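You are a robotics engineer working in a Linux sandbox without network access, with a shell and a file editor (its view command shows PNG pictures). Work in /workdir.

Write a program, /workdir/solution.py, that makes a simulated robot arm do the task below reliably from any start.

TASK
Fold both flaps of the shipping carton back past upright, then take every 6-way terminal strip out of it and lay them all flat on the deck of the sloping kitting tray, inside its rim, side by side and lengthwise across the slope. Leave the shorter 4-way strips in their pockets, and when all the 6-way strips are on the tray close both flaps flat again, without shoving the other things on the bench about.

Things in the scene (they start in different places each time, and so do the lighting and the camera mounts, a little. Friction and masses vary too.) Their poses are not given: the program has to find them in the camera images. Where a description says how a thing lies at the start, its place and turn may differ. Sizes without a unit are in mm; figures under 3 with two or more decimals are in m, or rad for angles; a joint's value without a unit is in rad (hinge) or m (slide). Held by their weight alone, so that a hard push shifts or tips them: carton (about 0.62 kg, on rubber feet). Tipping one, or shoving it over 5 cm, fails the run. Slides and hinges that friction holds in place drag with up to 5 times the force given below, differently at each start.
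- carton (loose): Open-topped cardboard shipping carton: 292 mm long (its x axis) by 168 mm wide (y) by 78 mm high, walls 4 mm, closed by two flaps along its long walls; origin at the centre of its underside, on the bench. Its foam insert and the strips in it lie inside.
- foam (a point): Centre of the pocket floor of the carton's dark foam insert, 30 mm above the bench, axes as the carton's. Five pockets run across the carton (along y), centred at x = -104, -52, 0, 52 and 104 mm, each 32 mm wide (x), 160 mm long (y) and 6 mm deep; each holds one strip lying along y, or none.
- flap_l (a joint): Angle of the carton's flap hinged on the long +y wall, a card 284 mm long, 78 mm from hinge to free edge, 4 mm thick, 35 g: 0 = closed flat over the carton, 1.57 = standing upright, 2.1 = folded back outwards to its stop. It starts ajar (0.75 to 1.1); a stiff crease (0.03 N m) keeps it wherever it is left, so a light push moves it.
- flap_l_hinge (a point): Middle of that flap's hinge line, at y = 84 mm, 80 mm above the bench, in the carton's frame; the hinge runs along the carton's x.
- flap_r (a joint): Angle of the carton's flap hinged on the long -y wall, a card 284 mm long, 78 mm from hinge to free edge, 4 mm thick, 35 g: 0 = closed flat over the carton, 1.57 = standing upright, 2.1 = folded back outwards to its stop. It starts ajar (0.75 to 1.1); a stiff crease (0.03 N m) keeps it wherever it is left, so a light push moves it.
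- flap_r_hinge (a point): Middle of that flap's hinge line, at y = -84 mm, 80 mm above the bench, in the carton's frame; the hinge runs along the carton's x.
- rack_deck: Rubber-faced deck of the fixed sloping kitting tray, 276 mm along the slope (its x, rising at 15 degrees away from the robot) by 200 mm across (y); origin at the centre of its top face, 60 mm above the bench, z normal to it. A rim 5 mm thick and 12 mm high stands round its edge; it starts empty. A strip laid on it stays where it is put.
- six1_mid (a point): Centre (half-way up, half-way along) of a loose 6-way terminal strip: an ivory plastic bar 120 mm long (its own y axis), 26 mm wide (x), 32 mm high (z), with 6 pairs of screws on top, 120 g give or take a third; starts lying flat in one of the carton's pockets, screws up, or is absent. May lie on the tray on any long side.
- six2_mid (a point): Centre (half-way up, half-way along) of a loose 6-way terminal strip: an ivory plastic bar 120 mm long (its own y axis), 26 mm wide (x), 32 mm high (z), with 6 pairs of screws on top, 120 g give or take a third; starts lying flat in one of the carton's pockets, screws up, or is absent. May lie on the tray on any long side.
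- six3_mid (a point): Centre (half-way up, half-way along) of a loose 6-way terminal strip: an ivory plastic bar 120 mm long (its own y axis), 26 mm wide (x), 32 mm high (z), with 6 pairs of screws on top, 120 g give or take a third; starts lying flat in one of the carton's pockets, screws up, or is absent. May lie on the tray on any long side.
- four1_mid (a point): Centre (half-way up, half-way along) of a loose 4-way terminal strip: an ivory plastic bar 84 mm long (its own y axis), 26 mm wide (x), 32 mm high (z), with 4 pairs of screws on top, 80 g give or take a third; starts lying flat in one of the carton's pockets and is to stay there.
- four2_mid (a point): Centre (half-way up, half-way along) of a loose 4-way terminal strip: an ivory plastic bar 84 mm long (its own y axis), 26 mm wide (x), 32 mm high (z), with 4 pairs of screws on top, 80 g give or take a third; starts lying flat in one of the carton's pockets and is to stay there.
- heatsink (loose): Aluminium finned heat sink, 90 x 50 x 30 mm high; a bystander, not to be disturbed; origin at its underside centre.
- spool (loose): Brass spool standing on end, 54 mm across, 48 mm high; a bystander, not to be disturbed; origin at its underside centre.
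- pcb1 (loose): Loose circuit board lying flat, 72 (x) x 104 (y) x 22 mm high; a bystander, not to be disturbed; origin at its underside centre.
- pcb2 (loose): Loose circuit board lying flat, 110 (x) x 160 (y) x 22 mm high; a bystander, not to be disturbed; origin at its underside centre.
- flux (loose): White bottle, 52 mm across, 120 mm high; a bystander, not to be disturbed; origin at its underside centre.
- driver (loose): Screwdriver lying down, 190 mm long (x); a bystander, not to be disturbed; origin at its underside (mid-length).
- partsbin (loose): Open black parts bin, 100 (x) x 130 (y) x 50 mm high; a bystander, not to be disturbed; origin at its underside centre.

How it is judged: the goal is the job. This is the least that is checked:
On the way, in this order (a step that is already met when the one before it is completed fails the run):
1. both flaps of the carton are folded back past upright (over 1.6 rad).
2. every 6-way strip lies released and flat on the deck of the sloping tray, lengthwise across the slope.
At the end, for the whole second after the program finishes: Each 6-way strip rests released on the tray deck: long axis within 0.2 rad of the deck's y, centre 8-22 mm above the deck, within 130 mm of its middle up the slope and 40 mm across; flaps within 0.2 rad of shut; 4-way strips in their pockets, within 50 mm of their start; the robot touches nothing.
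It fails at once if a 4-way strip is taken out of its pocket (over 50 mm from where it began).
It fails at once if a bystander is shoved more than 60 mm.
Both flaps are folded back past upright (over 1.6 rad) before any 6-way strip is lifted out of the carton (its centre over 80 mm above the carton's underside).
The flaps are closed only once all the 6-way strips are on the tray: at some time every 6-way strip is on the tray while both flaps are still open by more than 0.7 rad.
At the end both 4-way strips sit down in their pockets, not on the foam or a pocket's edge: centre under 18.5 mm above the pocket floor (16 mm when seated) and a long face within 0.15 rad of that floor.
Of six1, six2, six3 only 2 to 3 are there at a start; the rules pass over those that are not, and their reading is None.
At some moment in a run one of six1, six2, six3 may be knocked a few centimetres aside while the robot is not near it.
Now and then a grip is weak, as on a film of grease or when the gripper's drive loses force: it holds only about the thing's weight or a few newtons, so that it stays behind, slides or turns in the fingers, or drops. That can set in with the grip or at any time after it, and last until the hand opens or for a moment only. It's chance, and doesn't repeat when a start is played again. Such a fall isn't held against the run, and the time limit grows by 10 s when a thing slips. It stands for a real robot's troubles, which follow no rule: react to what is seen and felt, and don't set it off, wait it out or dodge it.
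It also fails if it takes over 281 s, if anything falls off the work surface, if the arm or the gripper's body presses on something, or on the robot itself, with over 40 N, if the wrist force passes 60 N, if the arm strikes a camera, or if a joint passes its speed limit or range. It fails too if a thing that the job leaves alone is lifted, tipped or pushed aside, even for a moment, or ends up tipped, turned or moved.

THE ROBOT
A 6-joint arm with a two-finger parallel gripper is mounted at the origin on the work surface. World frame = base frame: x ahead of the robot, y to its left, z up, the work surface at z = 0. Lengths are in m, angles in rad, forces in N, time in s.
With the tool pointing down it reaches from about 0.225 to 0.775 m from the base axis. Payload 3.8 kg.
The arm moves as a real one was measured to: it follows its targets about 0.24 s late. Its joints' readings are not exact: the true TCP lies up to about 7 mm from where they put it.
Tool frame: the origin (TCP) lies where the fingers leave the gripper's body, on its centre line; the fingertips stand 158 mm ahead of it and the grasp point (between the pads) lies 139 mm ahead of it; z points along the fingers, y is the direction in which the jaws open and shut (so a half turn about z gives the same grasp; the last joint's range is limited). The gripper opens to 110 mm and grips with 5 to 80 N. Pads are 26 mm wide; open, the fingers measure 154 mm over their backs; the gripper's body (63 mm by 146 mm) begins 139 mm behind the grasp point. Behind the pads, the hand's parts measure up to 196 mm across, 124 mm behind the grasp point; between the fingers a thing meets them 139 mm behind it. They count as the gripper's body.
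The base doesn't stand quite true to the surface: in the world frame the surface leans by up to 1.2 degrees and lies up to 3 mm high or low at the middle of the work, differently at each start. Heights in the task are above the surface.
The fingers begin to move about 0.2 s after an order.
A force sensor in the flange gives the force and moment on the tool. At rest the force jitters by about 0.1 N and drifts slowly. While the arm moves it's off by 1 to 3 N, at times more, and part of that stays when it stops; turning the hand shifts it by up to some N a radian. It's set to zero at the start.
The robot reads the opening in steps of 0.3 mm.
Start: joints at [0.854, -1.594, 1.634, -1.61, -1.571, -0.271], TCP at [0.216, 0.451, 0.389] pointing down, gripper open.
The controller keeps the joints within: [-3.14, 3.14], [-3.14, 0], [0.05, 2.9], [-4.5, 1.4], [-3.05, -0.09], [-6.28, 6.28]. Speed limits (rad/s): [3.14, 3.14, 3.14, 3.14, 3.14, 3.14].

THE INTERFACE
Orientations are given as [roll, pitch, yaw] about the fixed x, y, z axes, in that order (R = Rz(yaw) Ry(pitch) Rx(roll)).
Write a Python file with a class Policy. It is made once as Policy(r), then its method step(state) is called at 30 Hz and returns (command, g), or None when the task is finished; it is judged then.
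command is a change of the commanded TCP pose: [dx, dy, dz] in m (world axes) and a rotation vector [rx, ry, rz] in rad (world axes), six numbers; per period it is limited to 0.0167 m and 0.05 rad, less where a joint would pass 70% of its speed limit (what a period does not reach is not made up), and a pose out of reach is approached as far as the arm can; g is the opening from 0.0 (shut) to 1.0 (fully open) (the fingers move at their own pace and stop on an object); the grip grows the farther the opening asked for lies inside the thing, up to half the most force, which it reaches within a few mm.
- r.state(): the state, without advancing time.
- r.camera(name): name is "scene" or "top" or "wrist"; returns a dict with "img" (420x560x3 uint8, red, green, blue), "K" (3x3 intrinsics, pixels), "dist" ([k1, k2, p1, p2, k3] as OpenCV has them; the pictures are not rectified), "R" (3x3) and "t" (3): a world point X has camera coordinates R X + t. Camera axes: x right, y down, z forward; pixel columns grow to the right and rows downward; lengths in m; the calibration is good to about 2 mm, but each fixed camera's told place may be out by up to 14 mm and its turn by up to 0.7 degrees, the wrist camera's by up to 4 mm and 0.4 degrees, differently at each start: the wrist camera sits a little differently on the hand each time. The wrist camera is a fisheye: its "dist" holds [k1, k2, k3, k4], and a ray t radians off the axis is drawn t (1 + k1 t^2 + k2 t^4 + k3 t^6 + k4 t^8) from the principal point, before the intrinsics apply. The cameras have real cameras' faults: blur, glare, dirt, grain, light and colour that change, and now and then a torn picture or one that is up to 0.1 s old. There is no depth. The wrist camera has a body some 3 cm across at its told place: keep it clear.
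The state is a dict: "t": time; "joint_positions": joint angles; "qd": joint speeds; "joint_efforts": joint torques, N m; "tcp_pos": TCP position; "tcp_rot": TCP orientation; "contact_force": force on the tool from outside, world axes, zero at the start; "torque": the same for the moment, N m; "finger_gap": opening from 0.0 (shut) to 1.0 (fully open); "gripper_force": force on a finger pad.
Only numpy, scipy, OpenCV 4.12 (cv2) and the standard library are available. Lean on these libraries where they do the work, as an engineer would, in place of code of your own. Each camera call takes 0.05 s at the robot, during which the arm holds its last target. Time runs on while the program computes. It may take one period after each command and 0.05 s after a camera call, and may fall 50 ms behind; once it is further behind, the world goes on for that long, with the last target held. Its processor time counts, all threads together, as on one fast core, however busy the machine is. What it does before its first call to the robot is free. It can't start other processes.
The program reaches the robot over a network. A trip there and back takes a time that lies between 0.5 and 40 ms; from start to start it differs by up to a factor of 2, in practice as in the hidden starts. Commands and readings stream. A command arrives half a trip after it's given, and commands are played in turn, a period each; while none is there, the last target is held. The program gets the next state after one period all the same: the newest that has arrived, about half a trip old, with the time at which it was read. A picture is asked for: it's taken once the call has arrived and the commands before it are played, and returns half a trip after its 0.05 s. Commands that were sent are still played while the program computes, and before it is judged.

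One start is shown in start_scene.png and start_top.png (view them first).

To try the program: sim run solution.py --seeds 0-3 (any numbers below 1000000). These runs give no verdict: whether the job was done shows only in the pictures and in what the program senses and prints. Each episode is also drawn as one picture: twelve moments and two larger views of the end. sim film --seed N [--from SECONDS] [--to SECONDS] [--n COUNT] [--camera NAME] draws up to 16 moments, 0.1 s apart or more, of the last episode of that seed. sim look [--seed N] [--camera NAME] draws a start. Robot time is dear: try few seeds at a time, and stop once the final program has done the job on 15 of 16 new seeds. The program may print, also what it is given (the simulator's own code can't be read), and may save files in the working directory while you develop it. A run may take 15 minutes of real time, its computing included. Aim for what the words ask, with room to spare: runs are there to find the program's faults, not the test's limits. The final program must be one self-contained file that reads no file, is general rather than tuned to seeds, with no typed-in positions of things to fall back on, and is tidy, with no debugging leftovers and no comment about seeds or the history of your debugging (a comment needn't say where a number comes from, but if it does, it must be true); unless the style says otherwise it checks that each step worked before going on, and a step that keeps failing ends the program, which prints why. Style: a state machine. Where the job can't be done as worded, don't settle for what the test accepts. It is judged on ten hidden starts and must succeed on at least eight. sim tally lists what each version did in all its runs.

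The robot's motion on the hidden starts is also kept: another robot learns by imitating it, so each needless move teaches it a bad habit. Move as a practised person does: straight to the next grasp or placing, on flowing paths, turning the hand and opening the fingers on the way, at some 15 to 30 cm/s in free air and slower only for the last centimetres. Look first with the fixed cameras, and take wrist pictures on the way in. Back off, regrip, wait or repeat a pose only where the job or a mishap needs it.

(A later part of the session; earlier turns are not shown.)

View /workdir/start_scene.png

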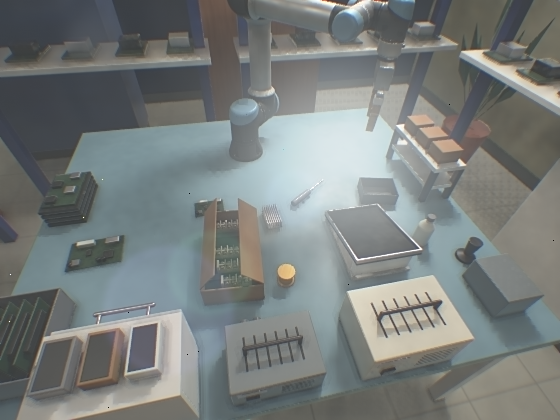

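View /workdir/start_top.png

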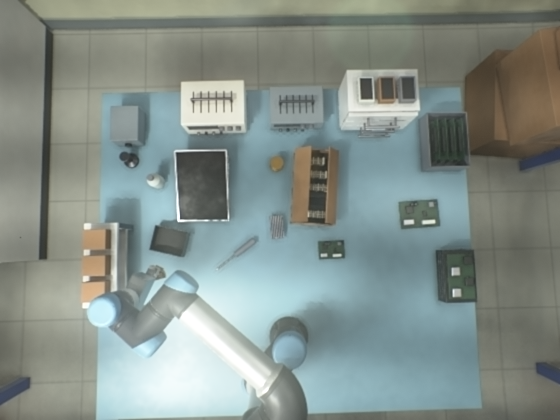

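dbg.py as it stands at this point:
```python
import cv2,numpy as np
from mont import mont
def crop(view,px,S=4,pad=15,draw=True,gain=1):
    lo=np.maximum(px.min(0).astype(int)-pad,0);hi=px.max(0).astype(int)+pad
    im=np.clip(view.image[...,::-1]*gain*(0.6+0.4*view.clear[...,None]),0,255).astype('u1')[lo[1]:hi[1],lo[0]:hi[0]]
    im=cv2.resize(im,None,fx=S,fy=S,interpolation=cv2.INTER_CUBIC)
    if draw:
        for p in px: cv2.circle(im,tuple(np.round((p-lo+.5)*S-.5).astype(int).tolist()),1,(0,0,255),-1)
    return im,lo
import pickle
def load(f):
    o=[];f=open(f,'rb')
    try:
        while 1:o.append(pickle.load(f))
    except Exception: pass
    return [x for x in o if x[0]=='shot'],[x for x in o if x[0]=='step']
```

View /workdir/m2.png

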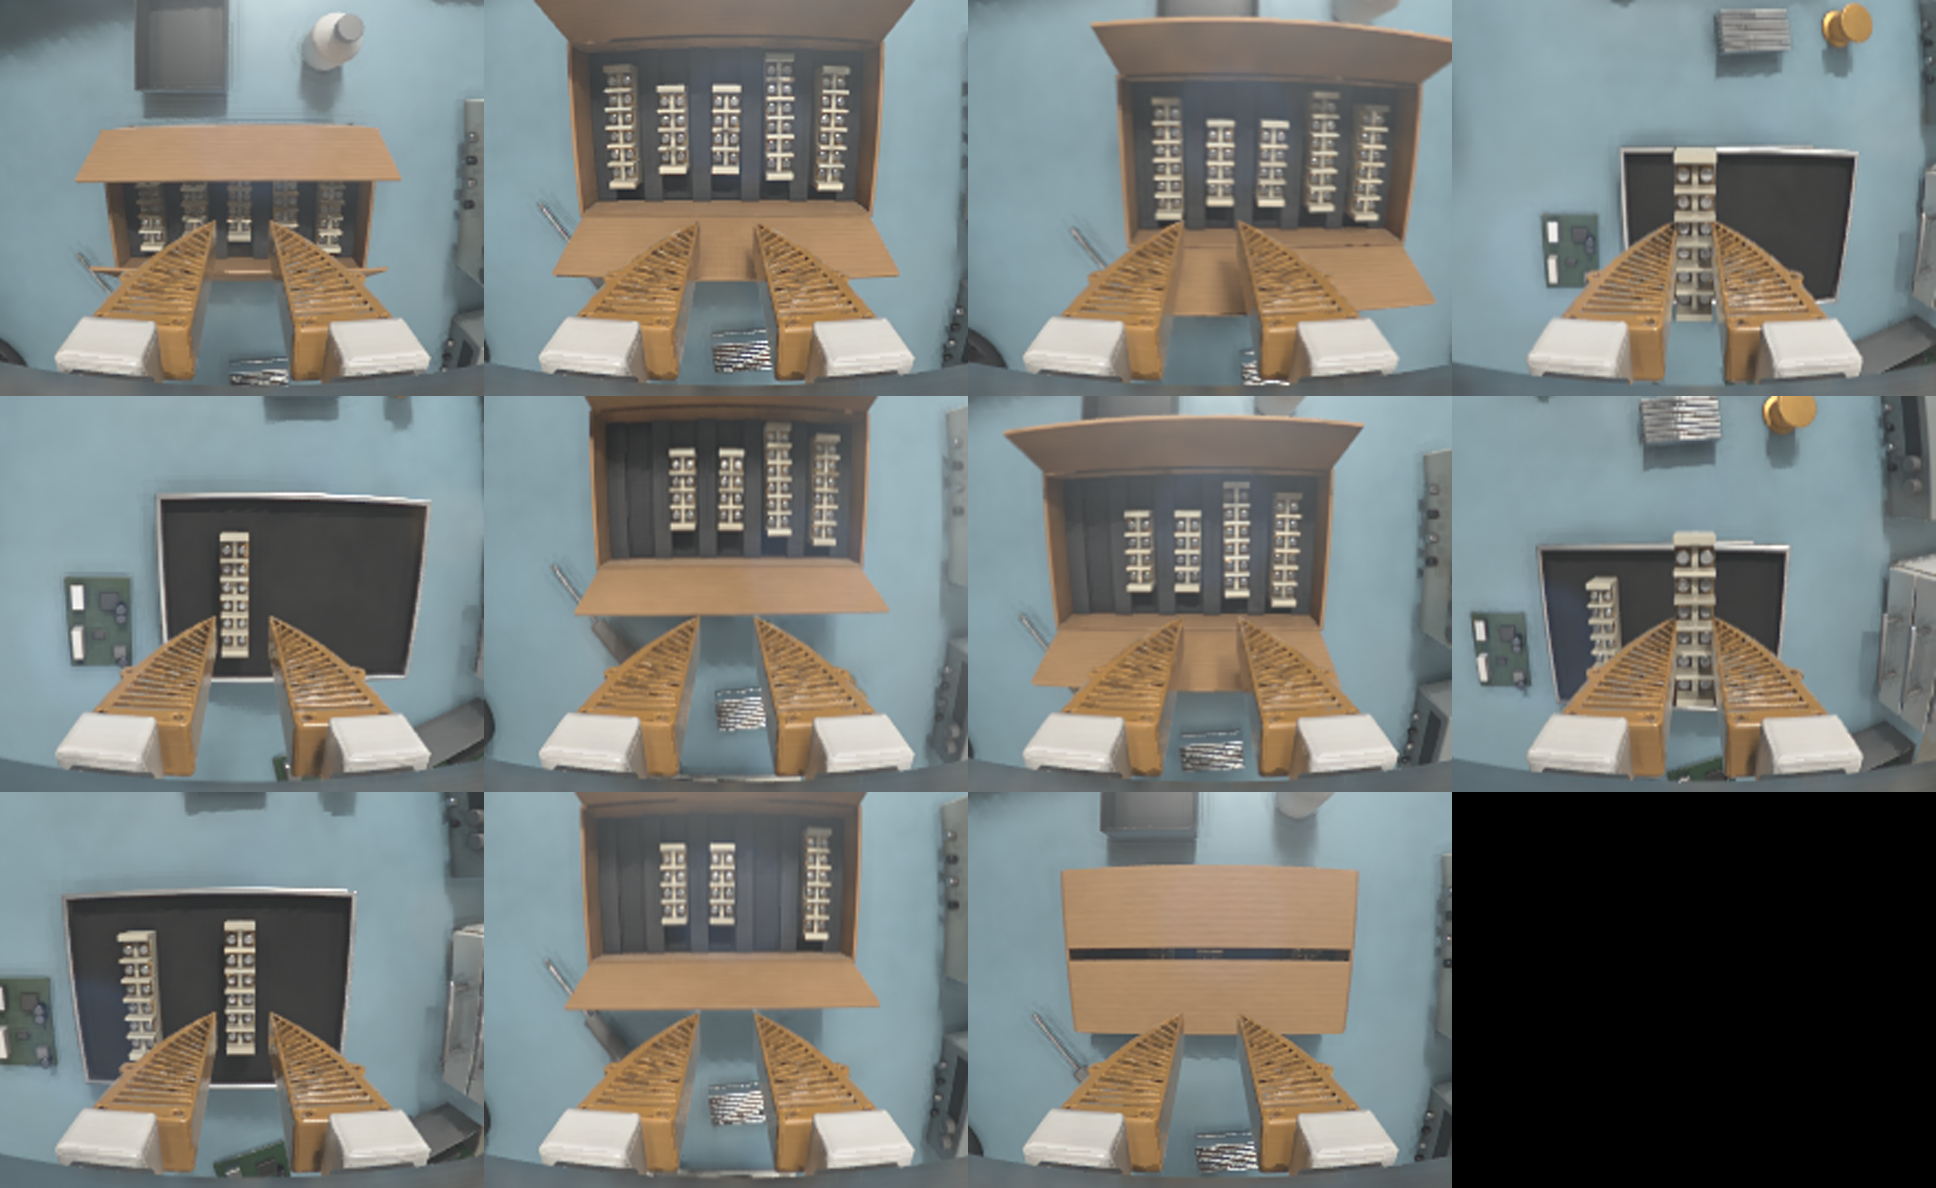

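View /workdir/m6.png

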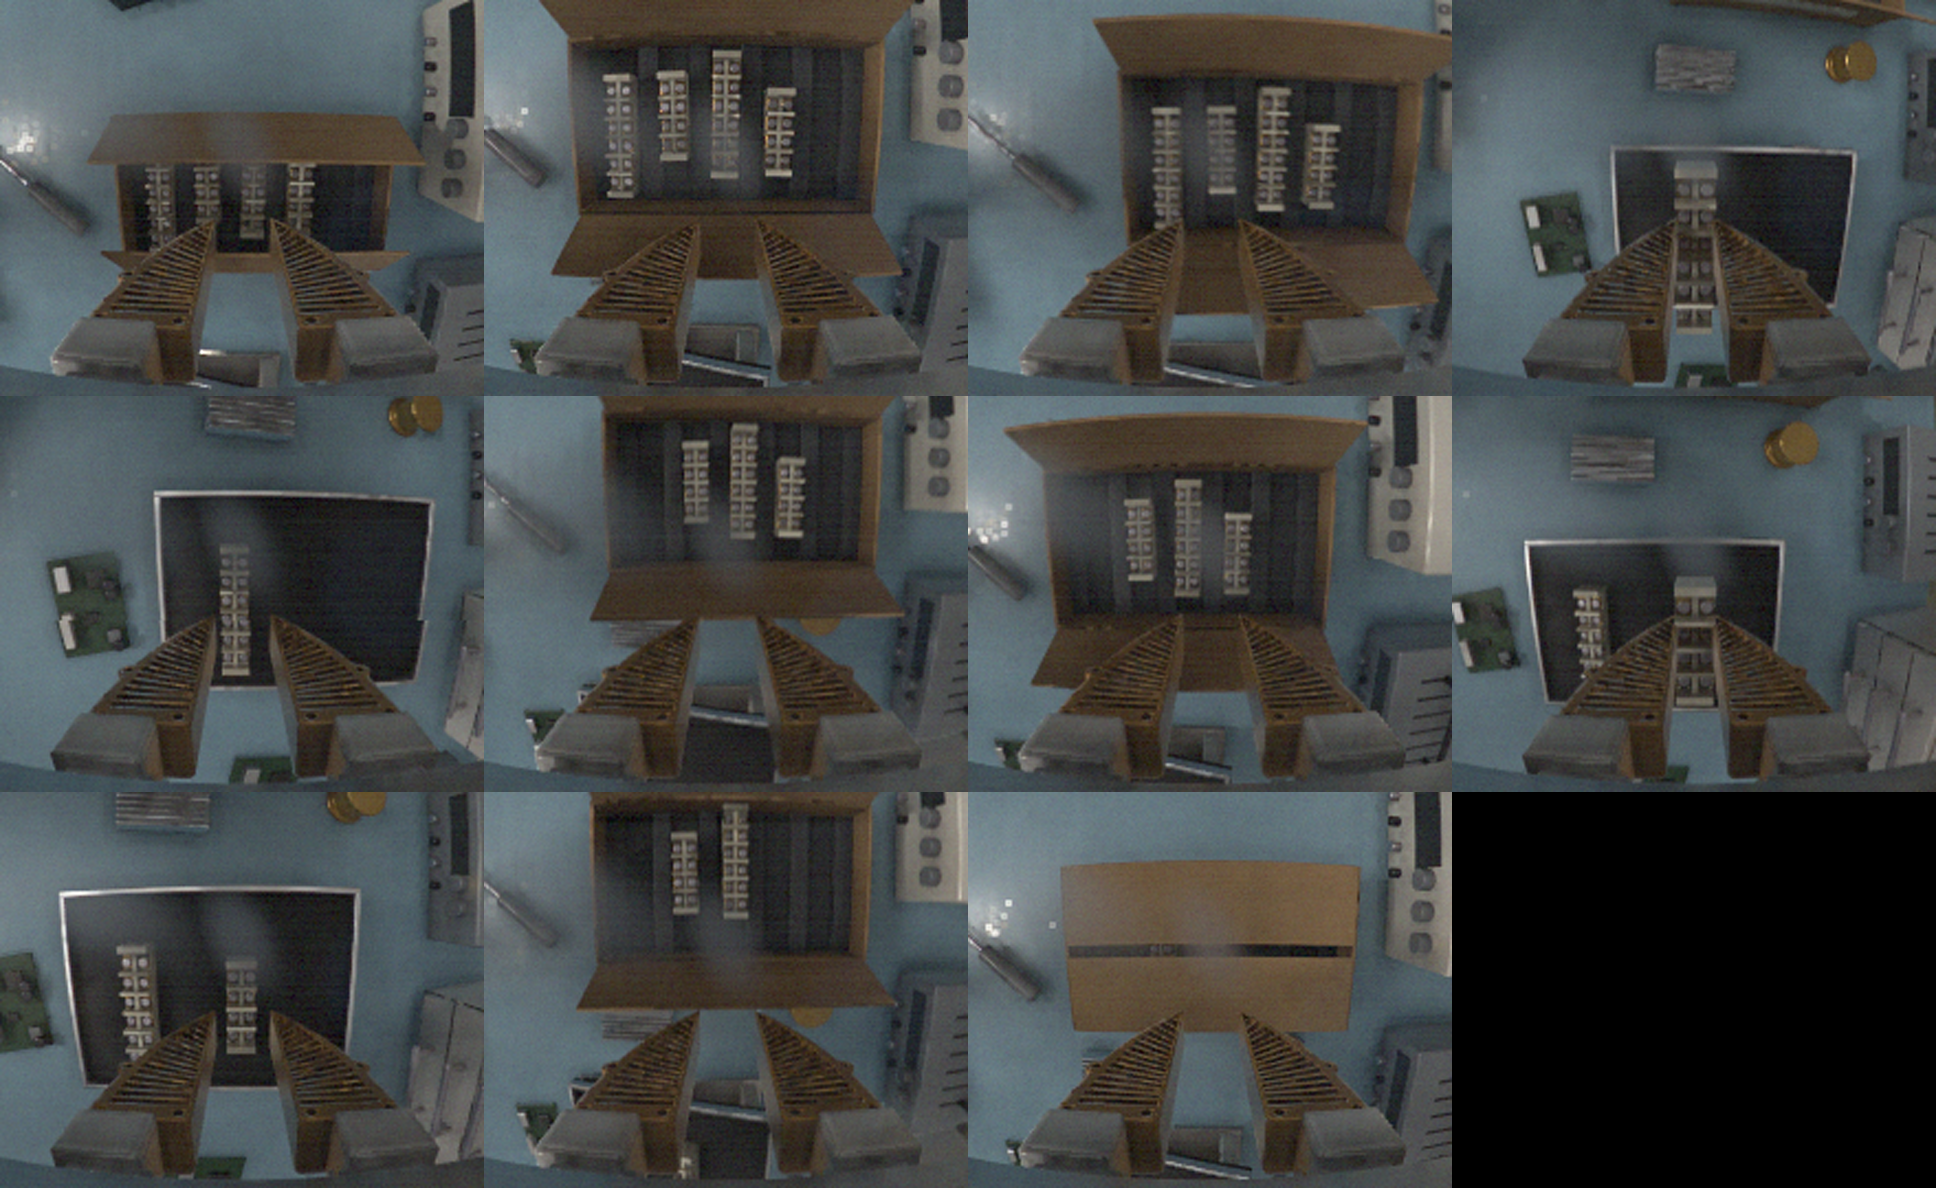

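```bash
cd /workdir; cat > part_strip.py <<'E'


# ---------------------------------------------------------------- strips

# The frame is at a strip's centre, with y along it.
Strip = namedtuple("Strip", "frame length")


def flat_strips(view, frame, half, floor, lengths, cover=None):
    """Strips that lie roughly along y on a dark floor of the given frame, in that frame."""
    step, angles = 0.002, np.arange(-5, 6) * 0.06
    xs, ys = (np.arange(-h, h + step / 2, step) for h in half)
    points = frame(grid(xs, ys, floor + 0.6 * STRIP_HEIGHT))
    pixels = view.project(points)
    known = sample(view.clear, pixels) > 0.99
    if cover is not None:
        known &= ~cover(points)
    if known.mean() < 0.3:
        return []
    plan = cv2.GaussianBlur(sample(view.grey(), pixels), (0, 0), 0.8)
    ground = cv2.morphologyEx(np.where(known, plan, 255), cv2.MORPH_OPEN, np.ones((21, 29)))
    raised = cv2.morphologyEx(np.where(known, plan - ground, 0), cv2.MORPH_CLOSE, np.ones((7, 3)))
    level = max(np.percentile(cv2.dilate(raised, np.ones((5, 5)))[known], 92), 35)
    evidence = np.where(known, np.clip(5 * (raised / level - 0.35), -1, 1), 0).astype(np.float32)
    strips = []
    x, y = np.meshgrid(xs, ys, indexing="ij")

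    def bar(u, v, length):
        return (2 * patch(u, v, STRIP_WIDTH / 2 + 0.001, length / 2, step)
                - patch(u, v, STRIP_WIDTH / 2 + 0.006, length / 2 + 0.008, step))

    response = np.array([correlate(evidence, step, 0.074, lambda u, v: bar(u, v, length), angles) for length in lengths])
    for _ in POCKETS:
        k, a, i, j = np.unravel_index(response.argmax(), response.shape)
        around = response[k, :, i, j].clip(0.9 * response.max()) - 0.9 * response.max()
        angle = np.average(angles, weights=around + 1e-9)
        u, v = (Frame((xs[i], ys[j], 0), turn(z=angle)).local(np.dstack([x, y, 0 * x]))[..., n] for n in (0, 1))
        template = bar(u, v, lengths[k])
        seen = np.abs(template)[known].sum()
        quality = response[k, a, i, j] / (seen + 1e-9)
        DEBUG.append((round(quality,2), round(seen * step ** 2 / (lengths[k] * STRIP_WIDTH),2), lengths[k], round(xs[i],3), round(ys[j],3), round(angle,2)))
        if quality < 0.55 or seen * step ** 2 < 0.8 * lengths[k] * STRIP_WIDTH:
            break
        strips.append(Strip(Frame((xs[i], ys[j], floor + STRIP_HEIGHT / 2), turn(z=angle)), lengths[k]))
        response[..., abs(u) < 0.022] = -1
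    DEBUG.append(evidence)
    return strips
DEBUG=[]
E
cat > t8.py <<'E'
exec(open('part_vision.py').read()+open('part_strip.py').read())
from dbg import *
import time
ims=[]
for s in (2,6):
    sh,st=load(f'data/run_s{s}.pkl')
    st0=sh[0][3];tool=Frame(st0['tcp_pos'],Rotation.from_euler('xyz',st0['tcp_rot']).as_matrix());c2t=View(sh[0][2],True).camera.inverse()@tool
    c,t=survey(View(sh[1][2],False))
    for k,(_,n,d,stt) in enumerate(sh):
        v=View(d,n=='wrist')
        if n=='wrist':v.hide_hand(v.camera@c2t,stt['finger_gap']*.11)
        if k==2:c.fit(v,0.04);c.q[6:]=1.9
        DEBUG.clear();t0=time.time()
        if k in(3,4,7,8,11):
            c.fit(v,0.02);flat_strips(v,c.frame,(0.136,0.08),POCKET_FLOOR,(SIX,FOUR),lambda p:c.cast(v.camera.p,p.reshape(-1,3))[0].reshape(p.shape[:2])<0.99)
        elif k in(6,10,13,14):
            t.fit(v,0.04);flat_strips(v,t.frame,(0.126,0.088),0,(SIX,))
        else: continue
        print(s,k,n,round(time.time()-t0,3),[tuple(map(float,x)) for x in DEBUG[:-1]]);ims.append(cv2.resize(cv2.cvtColor(((DEBUG[-1].T[::-1]+1)*127).astype('u1'),cv2.COLOR_GRAY2BGR),None,fx=2.5,fy=2.5))
        if k>12: ims.append(crop(v,t.visible_marks(v)[2],S=3,pad=4,draw=False)[0])
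mont(ims,6,'m1.png')
E
python3 t8.py
```

View /workdir/m1.png

```text
2 3 wrist 0.059 [(0.6600000262260437, 1.4700000286102295, 0.12, 0.108, -0.006, -0.0), (0.6200000047683716, 1.5099999904632568, 0.12, -0.106, -0.004, -0.01), (0.5699999928474426, 1.559999942779541, 0.12, 0.054, 0.006, 0.03), (0.7200000286102295, 1.600000023841858, 0.084, 0.0, -0.004, -0.02), (0.7099999785423279, 1.5499999523162842, 0.084, -0.052, -0.002, 0.0)]
2 4 wrist 0.059 [(0.6499999761581421, 1.4800000190734863, 0.12, 0.108, -0.006, 0.0), (0.550000011920929, 1.559999942779541, 0.12, 0.054, -0.004, 0.02), (0.6000000238418579, 1.399999976158142, 0.12, -0.104, 0.0, -0.01), (0.7200000286102295, 1.5700000524520874, 0.084, -0.052, -0.002, -0.01), (0.47999998927116394, 1.559999942779541, 0.12, 0.002, 0.01, -0.03)]
2 6 wrist 0.022 [(0.8299999833106995, 1.4500000476837158, 0.12, -0.062, 0.004, 0.01), (0.75, 0.25, 0.12, -0.02, -0.07, 0.03)]
2 7 wrist 0.059 [(0.699999988079071, 1.559999942779541, 0.12, 0.054, 0.006, 0.03), (0.5799999833106995, 1.5499999523162842, 0.12, -0.052, 0.008, -0.02), (0.5699999928474426, 1.559999942779541, 0.12, 0.108, -0.002, -0.02), (0.5600000023841858, 1.5, 0.12, 0.0, 0.01, -0.01), (-0.0, 0.75, 0.12, -0.074, -0.08, 0.0)]
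2 8 wrist 0.059 [(0.6700000166893005, 1.4900000095367432, 0.12, 0.106, -0.006, 0.0), (0.6200000047683716, 1.559999942779541, 0.12, 0.052, 0.004, 0.03), (0.6299999952316284, 1.6100000143051147, 0.084, 0.0, -0.002, -0.02), (0.6299999952316284, 1.559999942779541, 0.084, -0.054, -0.004, -0.01), (0.0, 0.7599999904632568, 0.12, 0.032, -0.08, -0.3)]
2 10 wrist 0.023 [(0.8399999737739563, 1.4700000286102295, 0.12, 0.032, 0.002, 0.0), (0.6800000071525574, 1.5, 0.12, -0.06, 0.016, -0.04), (0.75, 0.25, 0.12, 0.068, -0.064, 0.06)]
2 11 wrist 0.058 [(0.7300000190734863, 1.5199999809265137, 0.12, 0.106, -0.004, 0.01), (0.7900000214576721, 1.600000023841858, 0.084, 0.0, -0.002, -0.02), (0.8100000023841858, 1.5399999618530273, 0.084, -0.052, 0.0, -0.0), (-0.0, 0.75, 0.12, -0.074, -0.08, 0.0)]
2 13 top 0.023 [(0.75, 1.5099999904632568, 0.12, -0.06, 0.0, 0.01), (0.75, 1.4800000190734863, 0.12, 0.032, 0.002, 0.0), (0.019999999552965164, 0.7900000214576721, 0.12, 0.054, 0.088, -0.3)]
2 14 scene 0.023 [(0.49000000953674316, 1.559999942779541, 0.12, 0.052, 0.012, 0.03)]
6 3 wrist 0.059 [(0.7400000095367432, 1.5499999523162842, 0.12, -0.002, 0.012, -0.04), (0.5899999737739563, 1.5, 0.12, 0.052, -0.008, 0.01), (0.5899999737739563, 1.5099999904632568, 0.12, -0.108, -0.01, -0.01), (0.8199999928474426, 1.5399999618530273, 0.084, -0.052, 0.008, -0.0), (-0.0, 0.5199999809265137, 0.12, -0.13, -0.08, 0.0)]
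6 4 wrist 0.058 [(0.8100000023841858, 1.5, 0.12, 0.0, 0.006, 0.01), (0.6800000071525574, 1.4199999570846558, 0.12, -0.106, -0.008, -0.02), (0.5299999713897705, 1.559999942779541, 0.12, 0.05, -0.008, 0.02)]
6 6 wrist 0.023 [(0.7599999904632568, 1.409999966621399, 0.12, -0.062, -0.024, 0.02), (0.7300000190734863, 0.25, 0.12, -0.02, -0.068, 0.08)]
6 7 wrist 0.059 [(0.7599999904632568, 1.559999942779541, 0.12, 0.0, 0.012, -0.02), (0.6299999952316284, 1.4900000095367432, 0.12, -0.052, -0.002, -0.0), (0.5799999833106995, 1.559999942779541, 0.12, 0.05, -0.01, -0.02), (0.009999999776482582, 0.7900000214576721, 0.12, -0.022, 0.08, 0.3)]
6 8 wrist 0.059 [(0.7200000286102295, 1.559999942779541, 0.12, 0.0, 0.01, -0.02), (0.8100000023841858, 1.5700000524520874, 0.084, -0.052, 0.006, 0.01), (0.6399999856948853, 1.6299999952316284, 0.084, 0.05, -0.008, -0.03), (0.12999999523162842, 0.8399999737739563, 0.084, 0.082, 0.08, -0.28)]
6 10 wrist 0.023 [(0.6600000262260437, 1.5199999809265137, 0.12, 0.032, 0.004, -0.02), (0.7400000095367432, 1.2200000286102295, 0.12, -0.064, -0.01, 0.01), (0.75, 0.23000000417232513, 0.12, 0.068, -0.062, 0.06)]
6 11 wrist 0.059 [(0.8600000143051147, 1.4299999475479126, 0.12, 0.002, 0.02, -0.01), (0.6200000047683716, 1.5099999904632568, 0.12, -0.052, 0.002, 0.01), (0.009999999776482582, 0.7900000214576721, 0.12, -0.02, 0.08, 0.3)]
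6 13 top 0.024 [(0.7699999809265137, 1.4900000095367432, 0.12, -0.064, -0.008, -0.0), (0.6399999856948853, 1.4700000286102295, 0.12, 0.03, -0.018, 0.0), (-0.0, 0.75, 0.12, -0.086, -0.088, 0.0)]
6 14 scene 0.023 [(0.5299999713897705, 1.559999942779541, 0.12, -0.074, -0.016, -0.07)]
```

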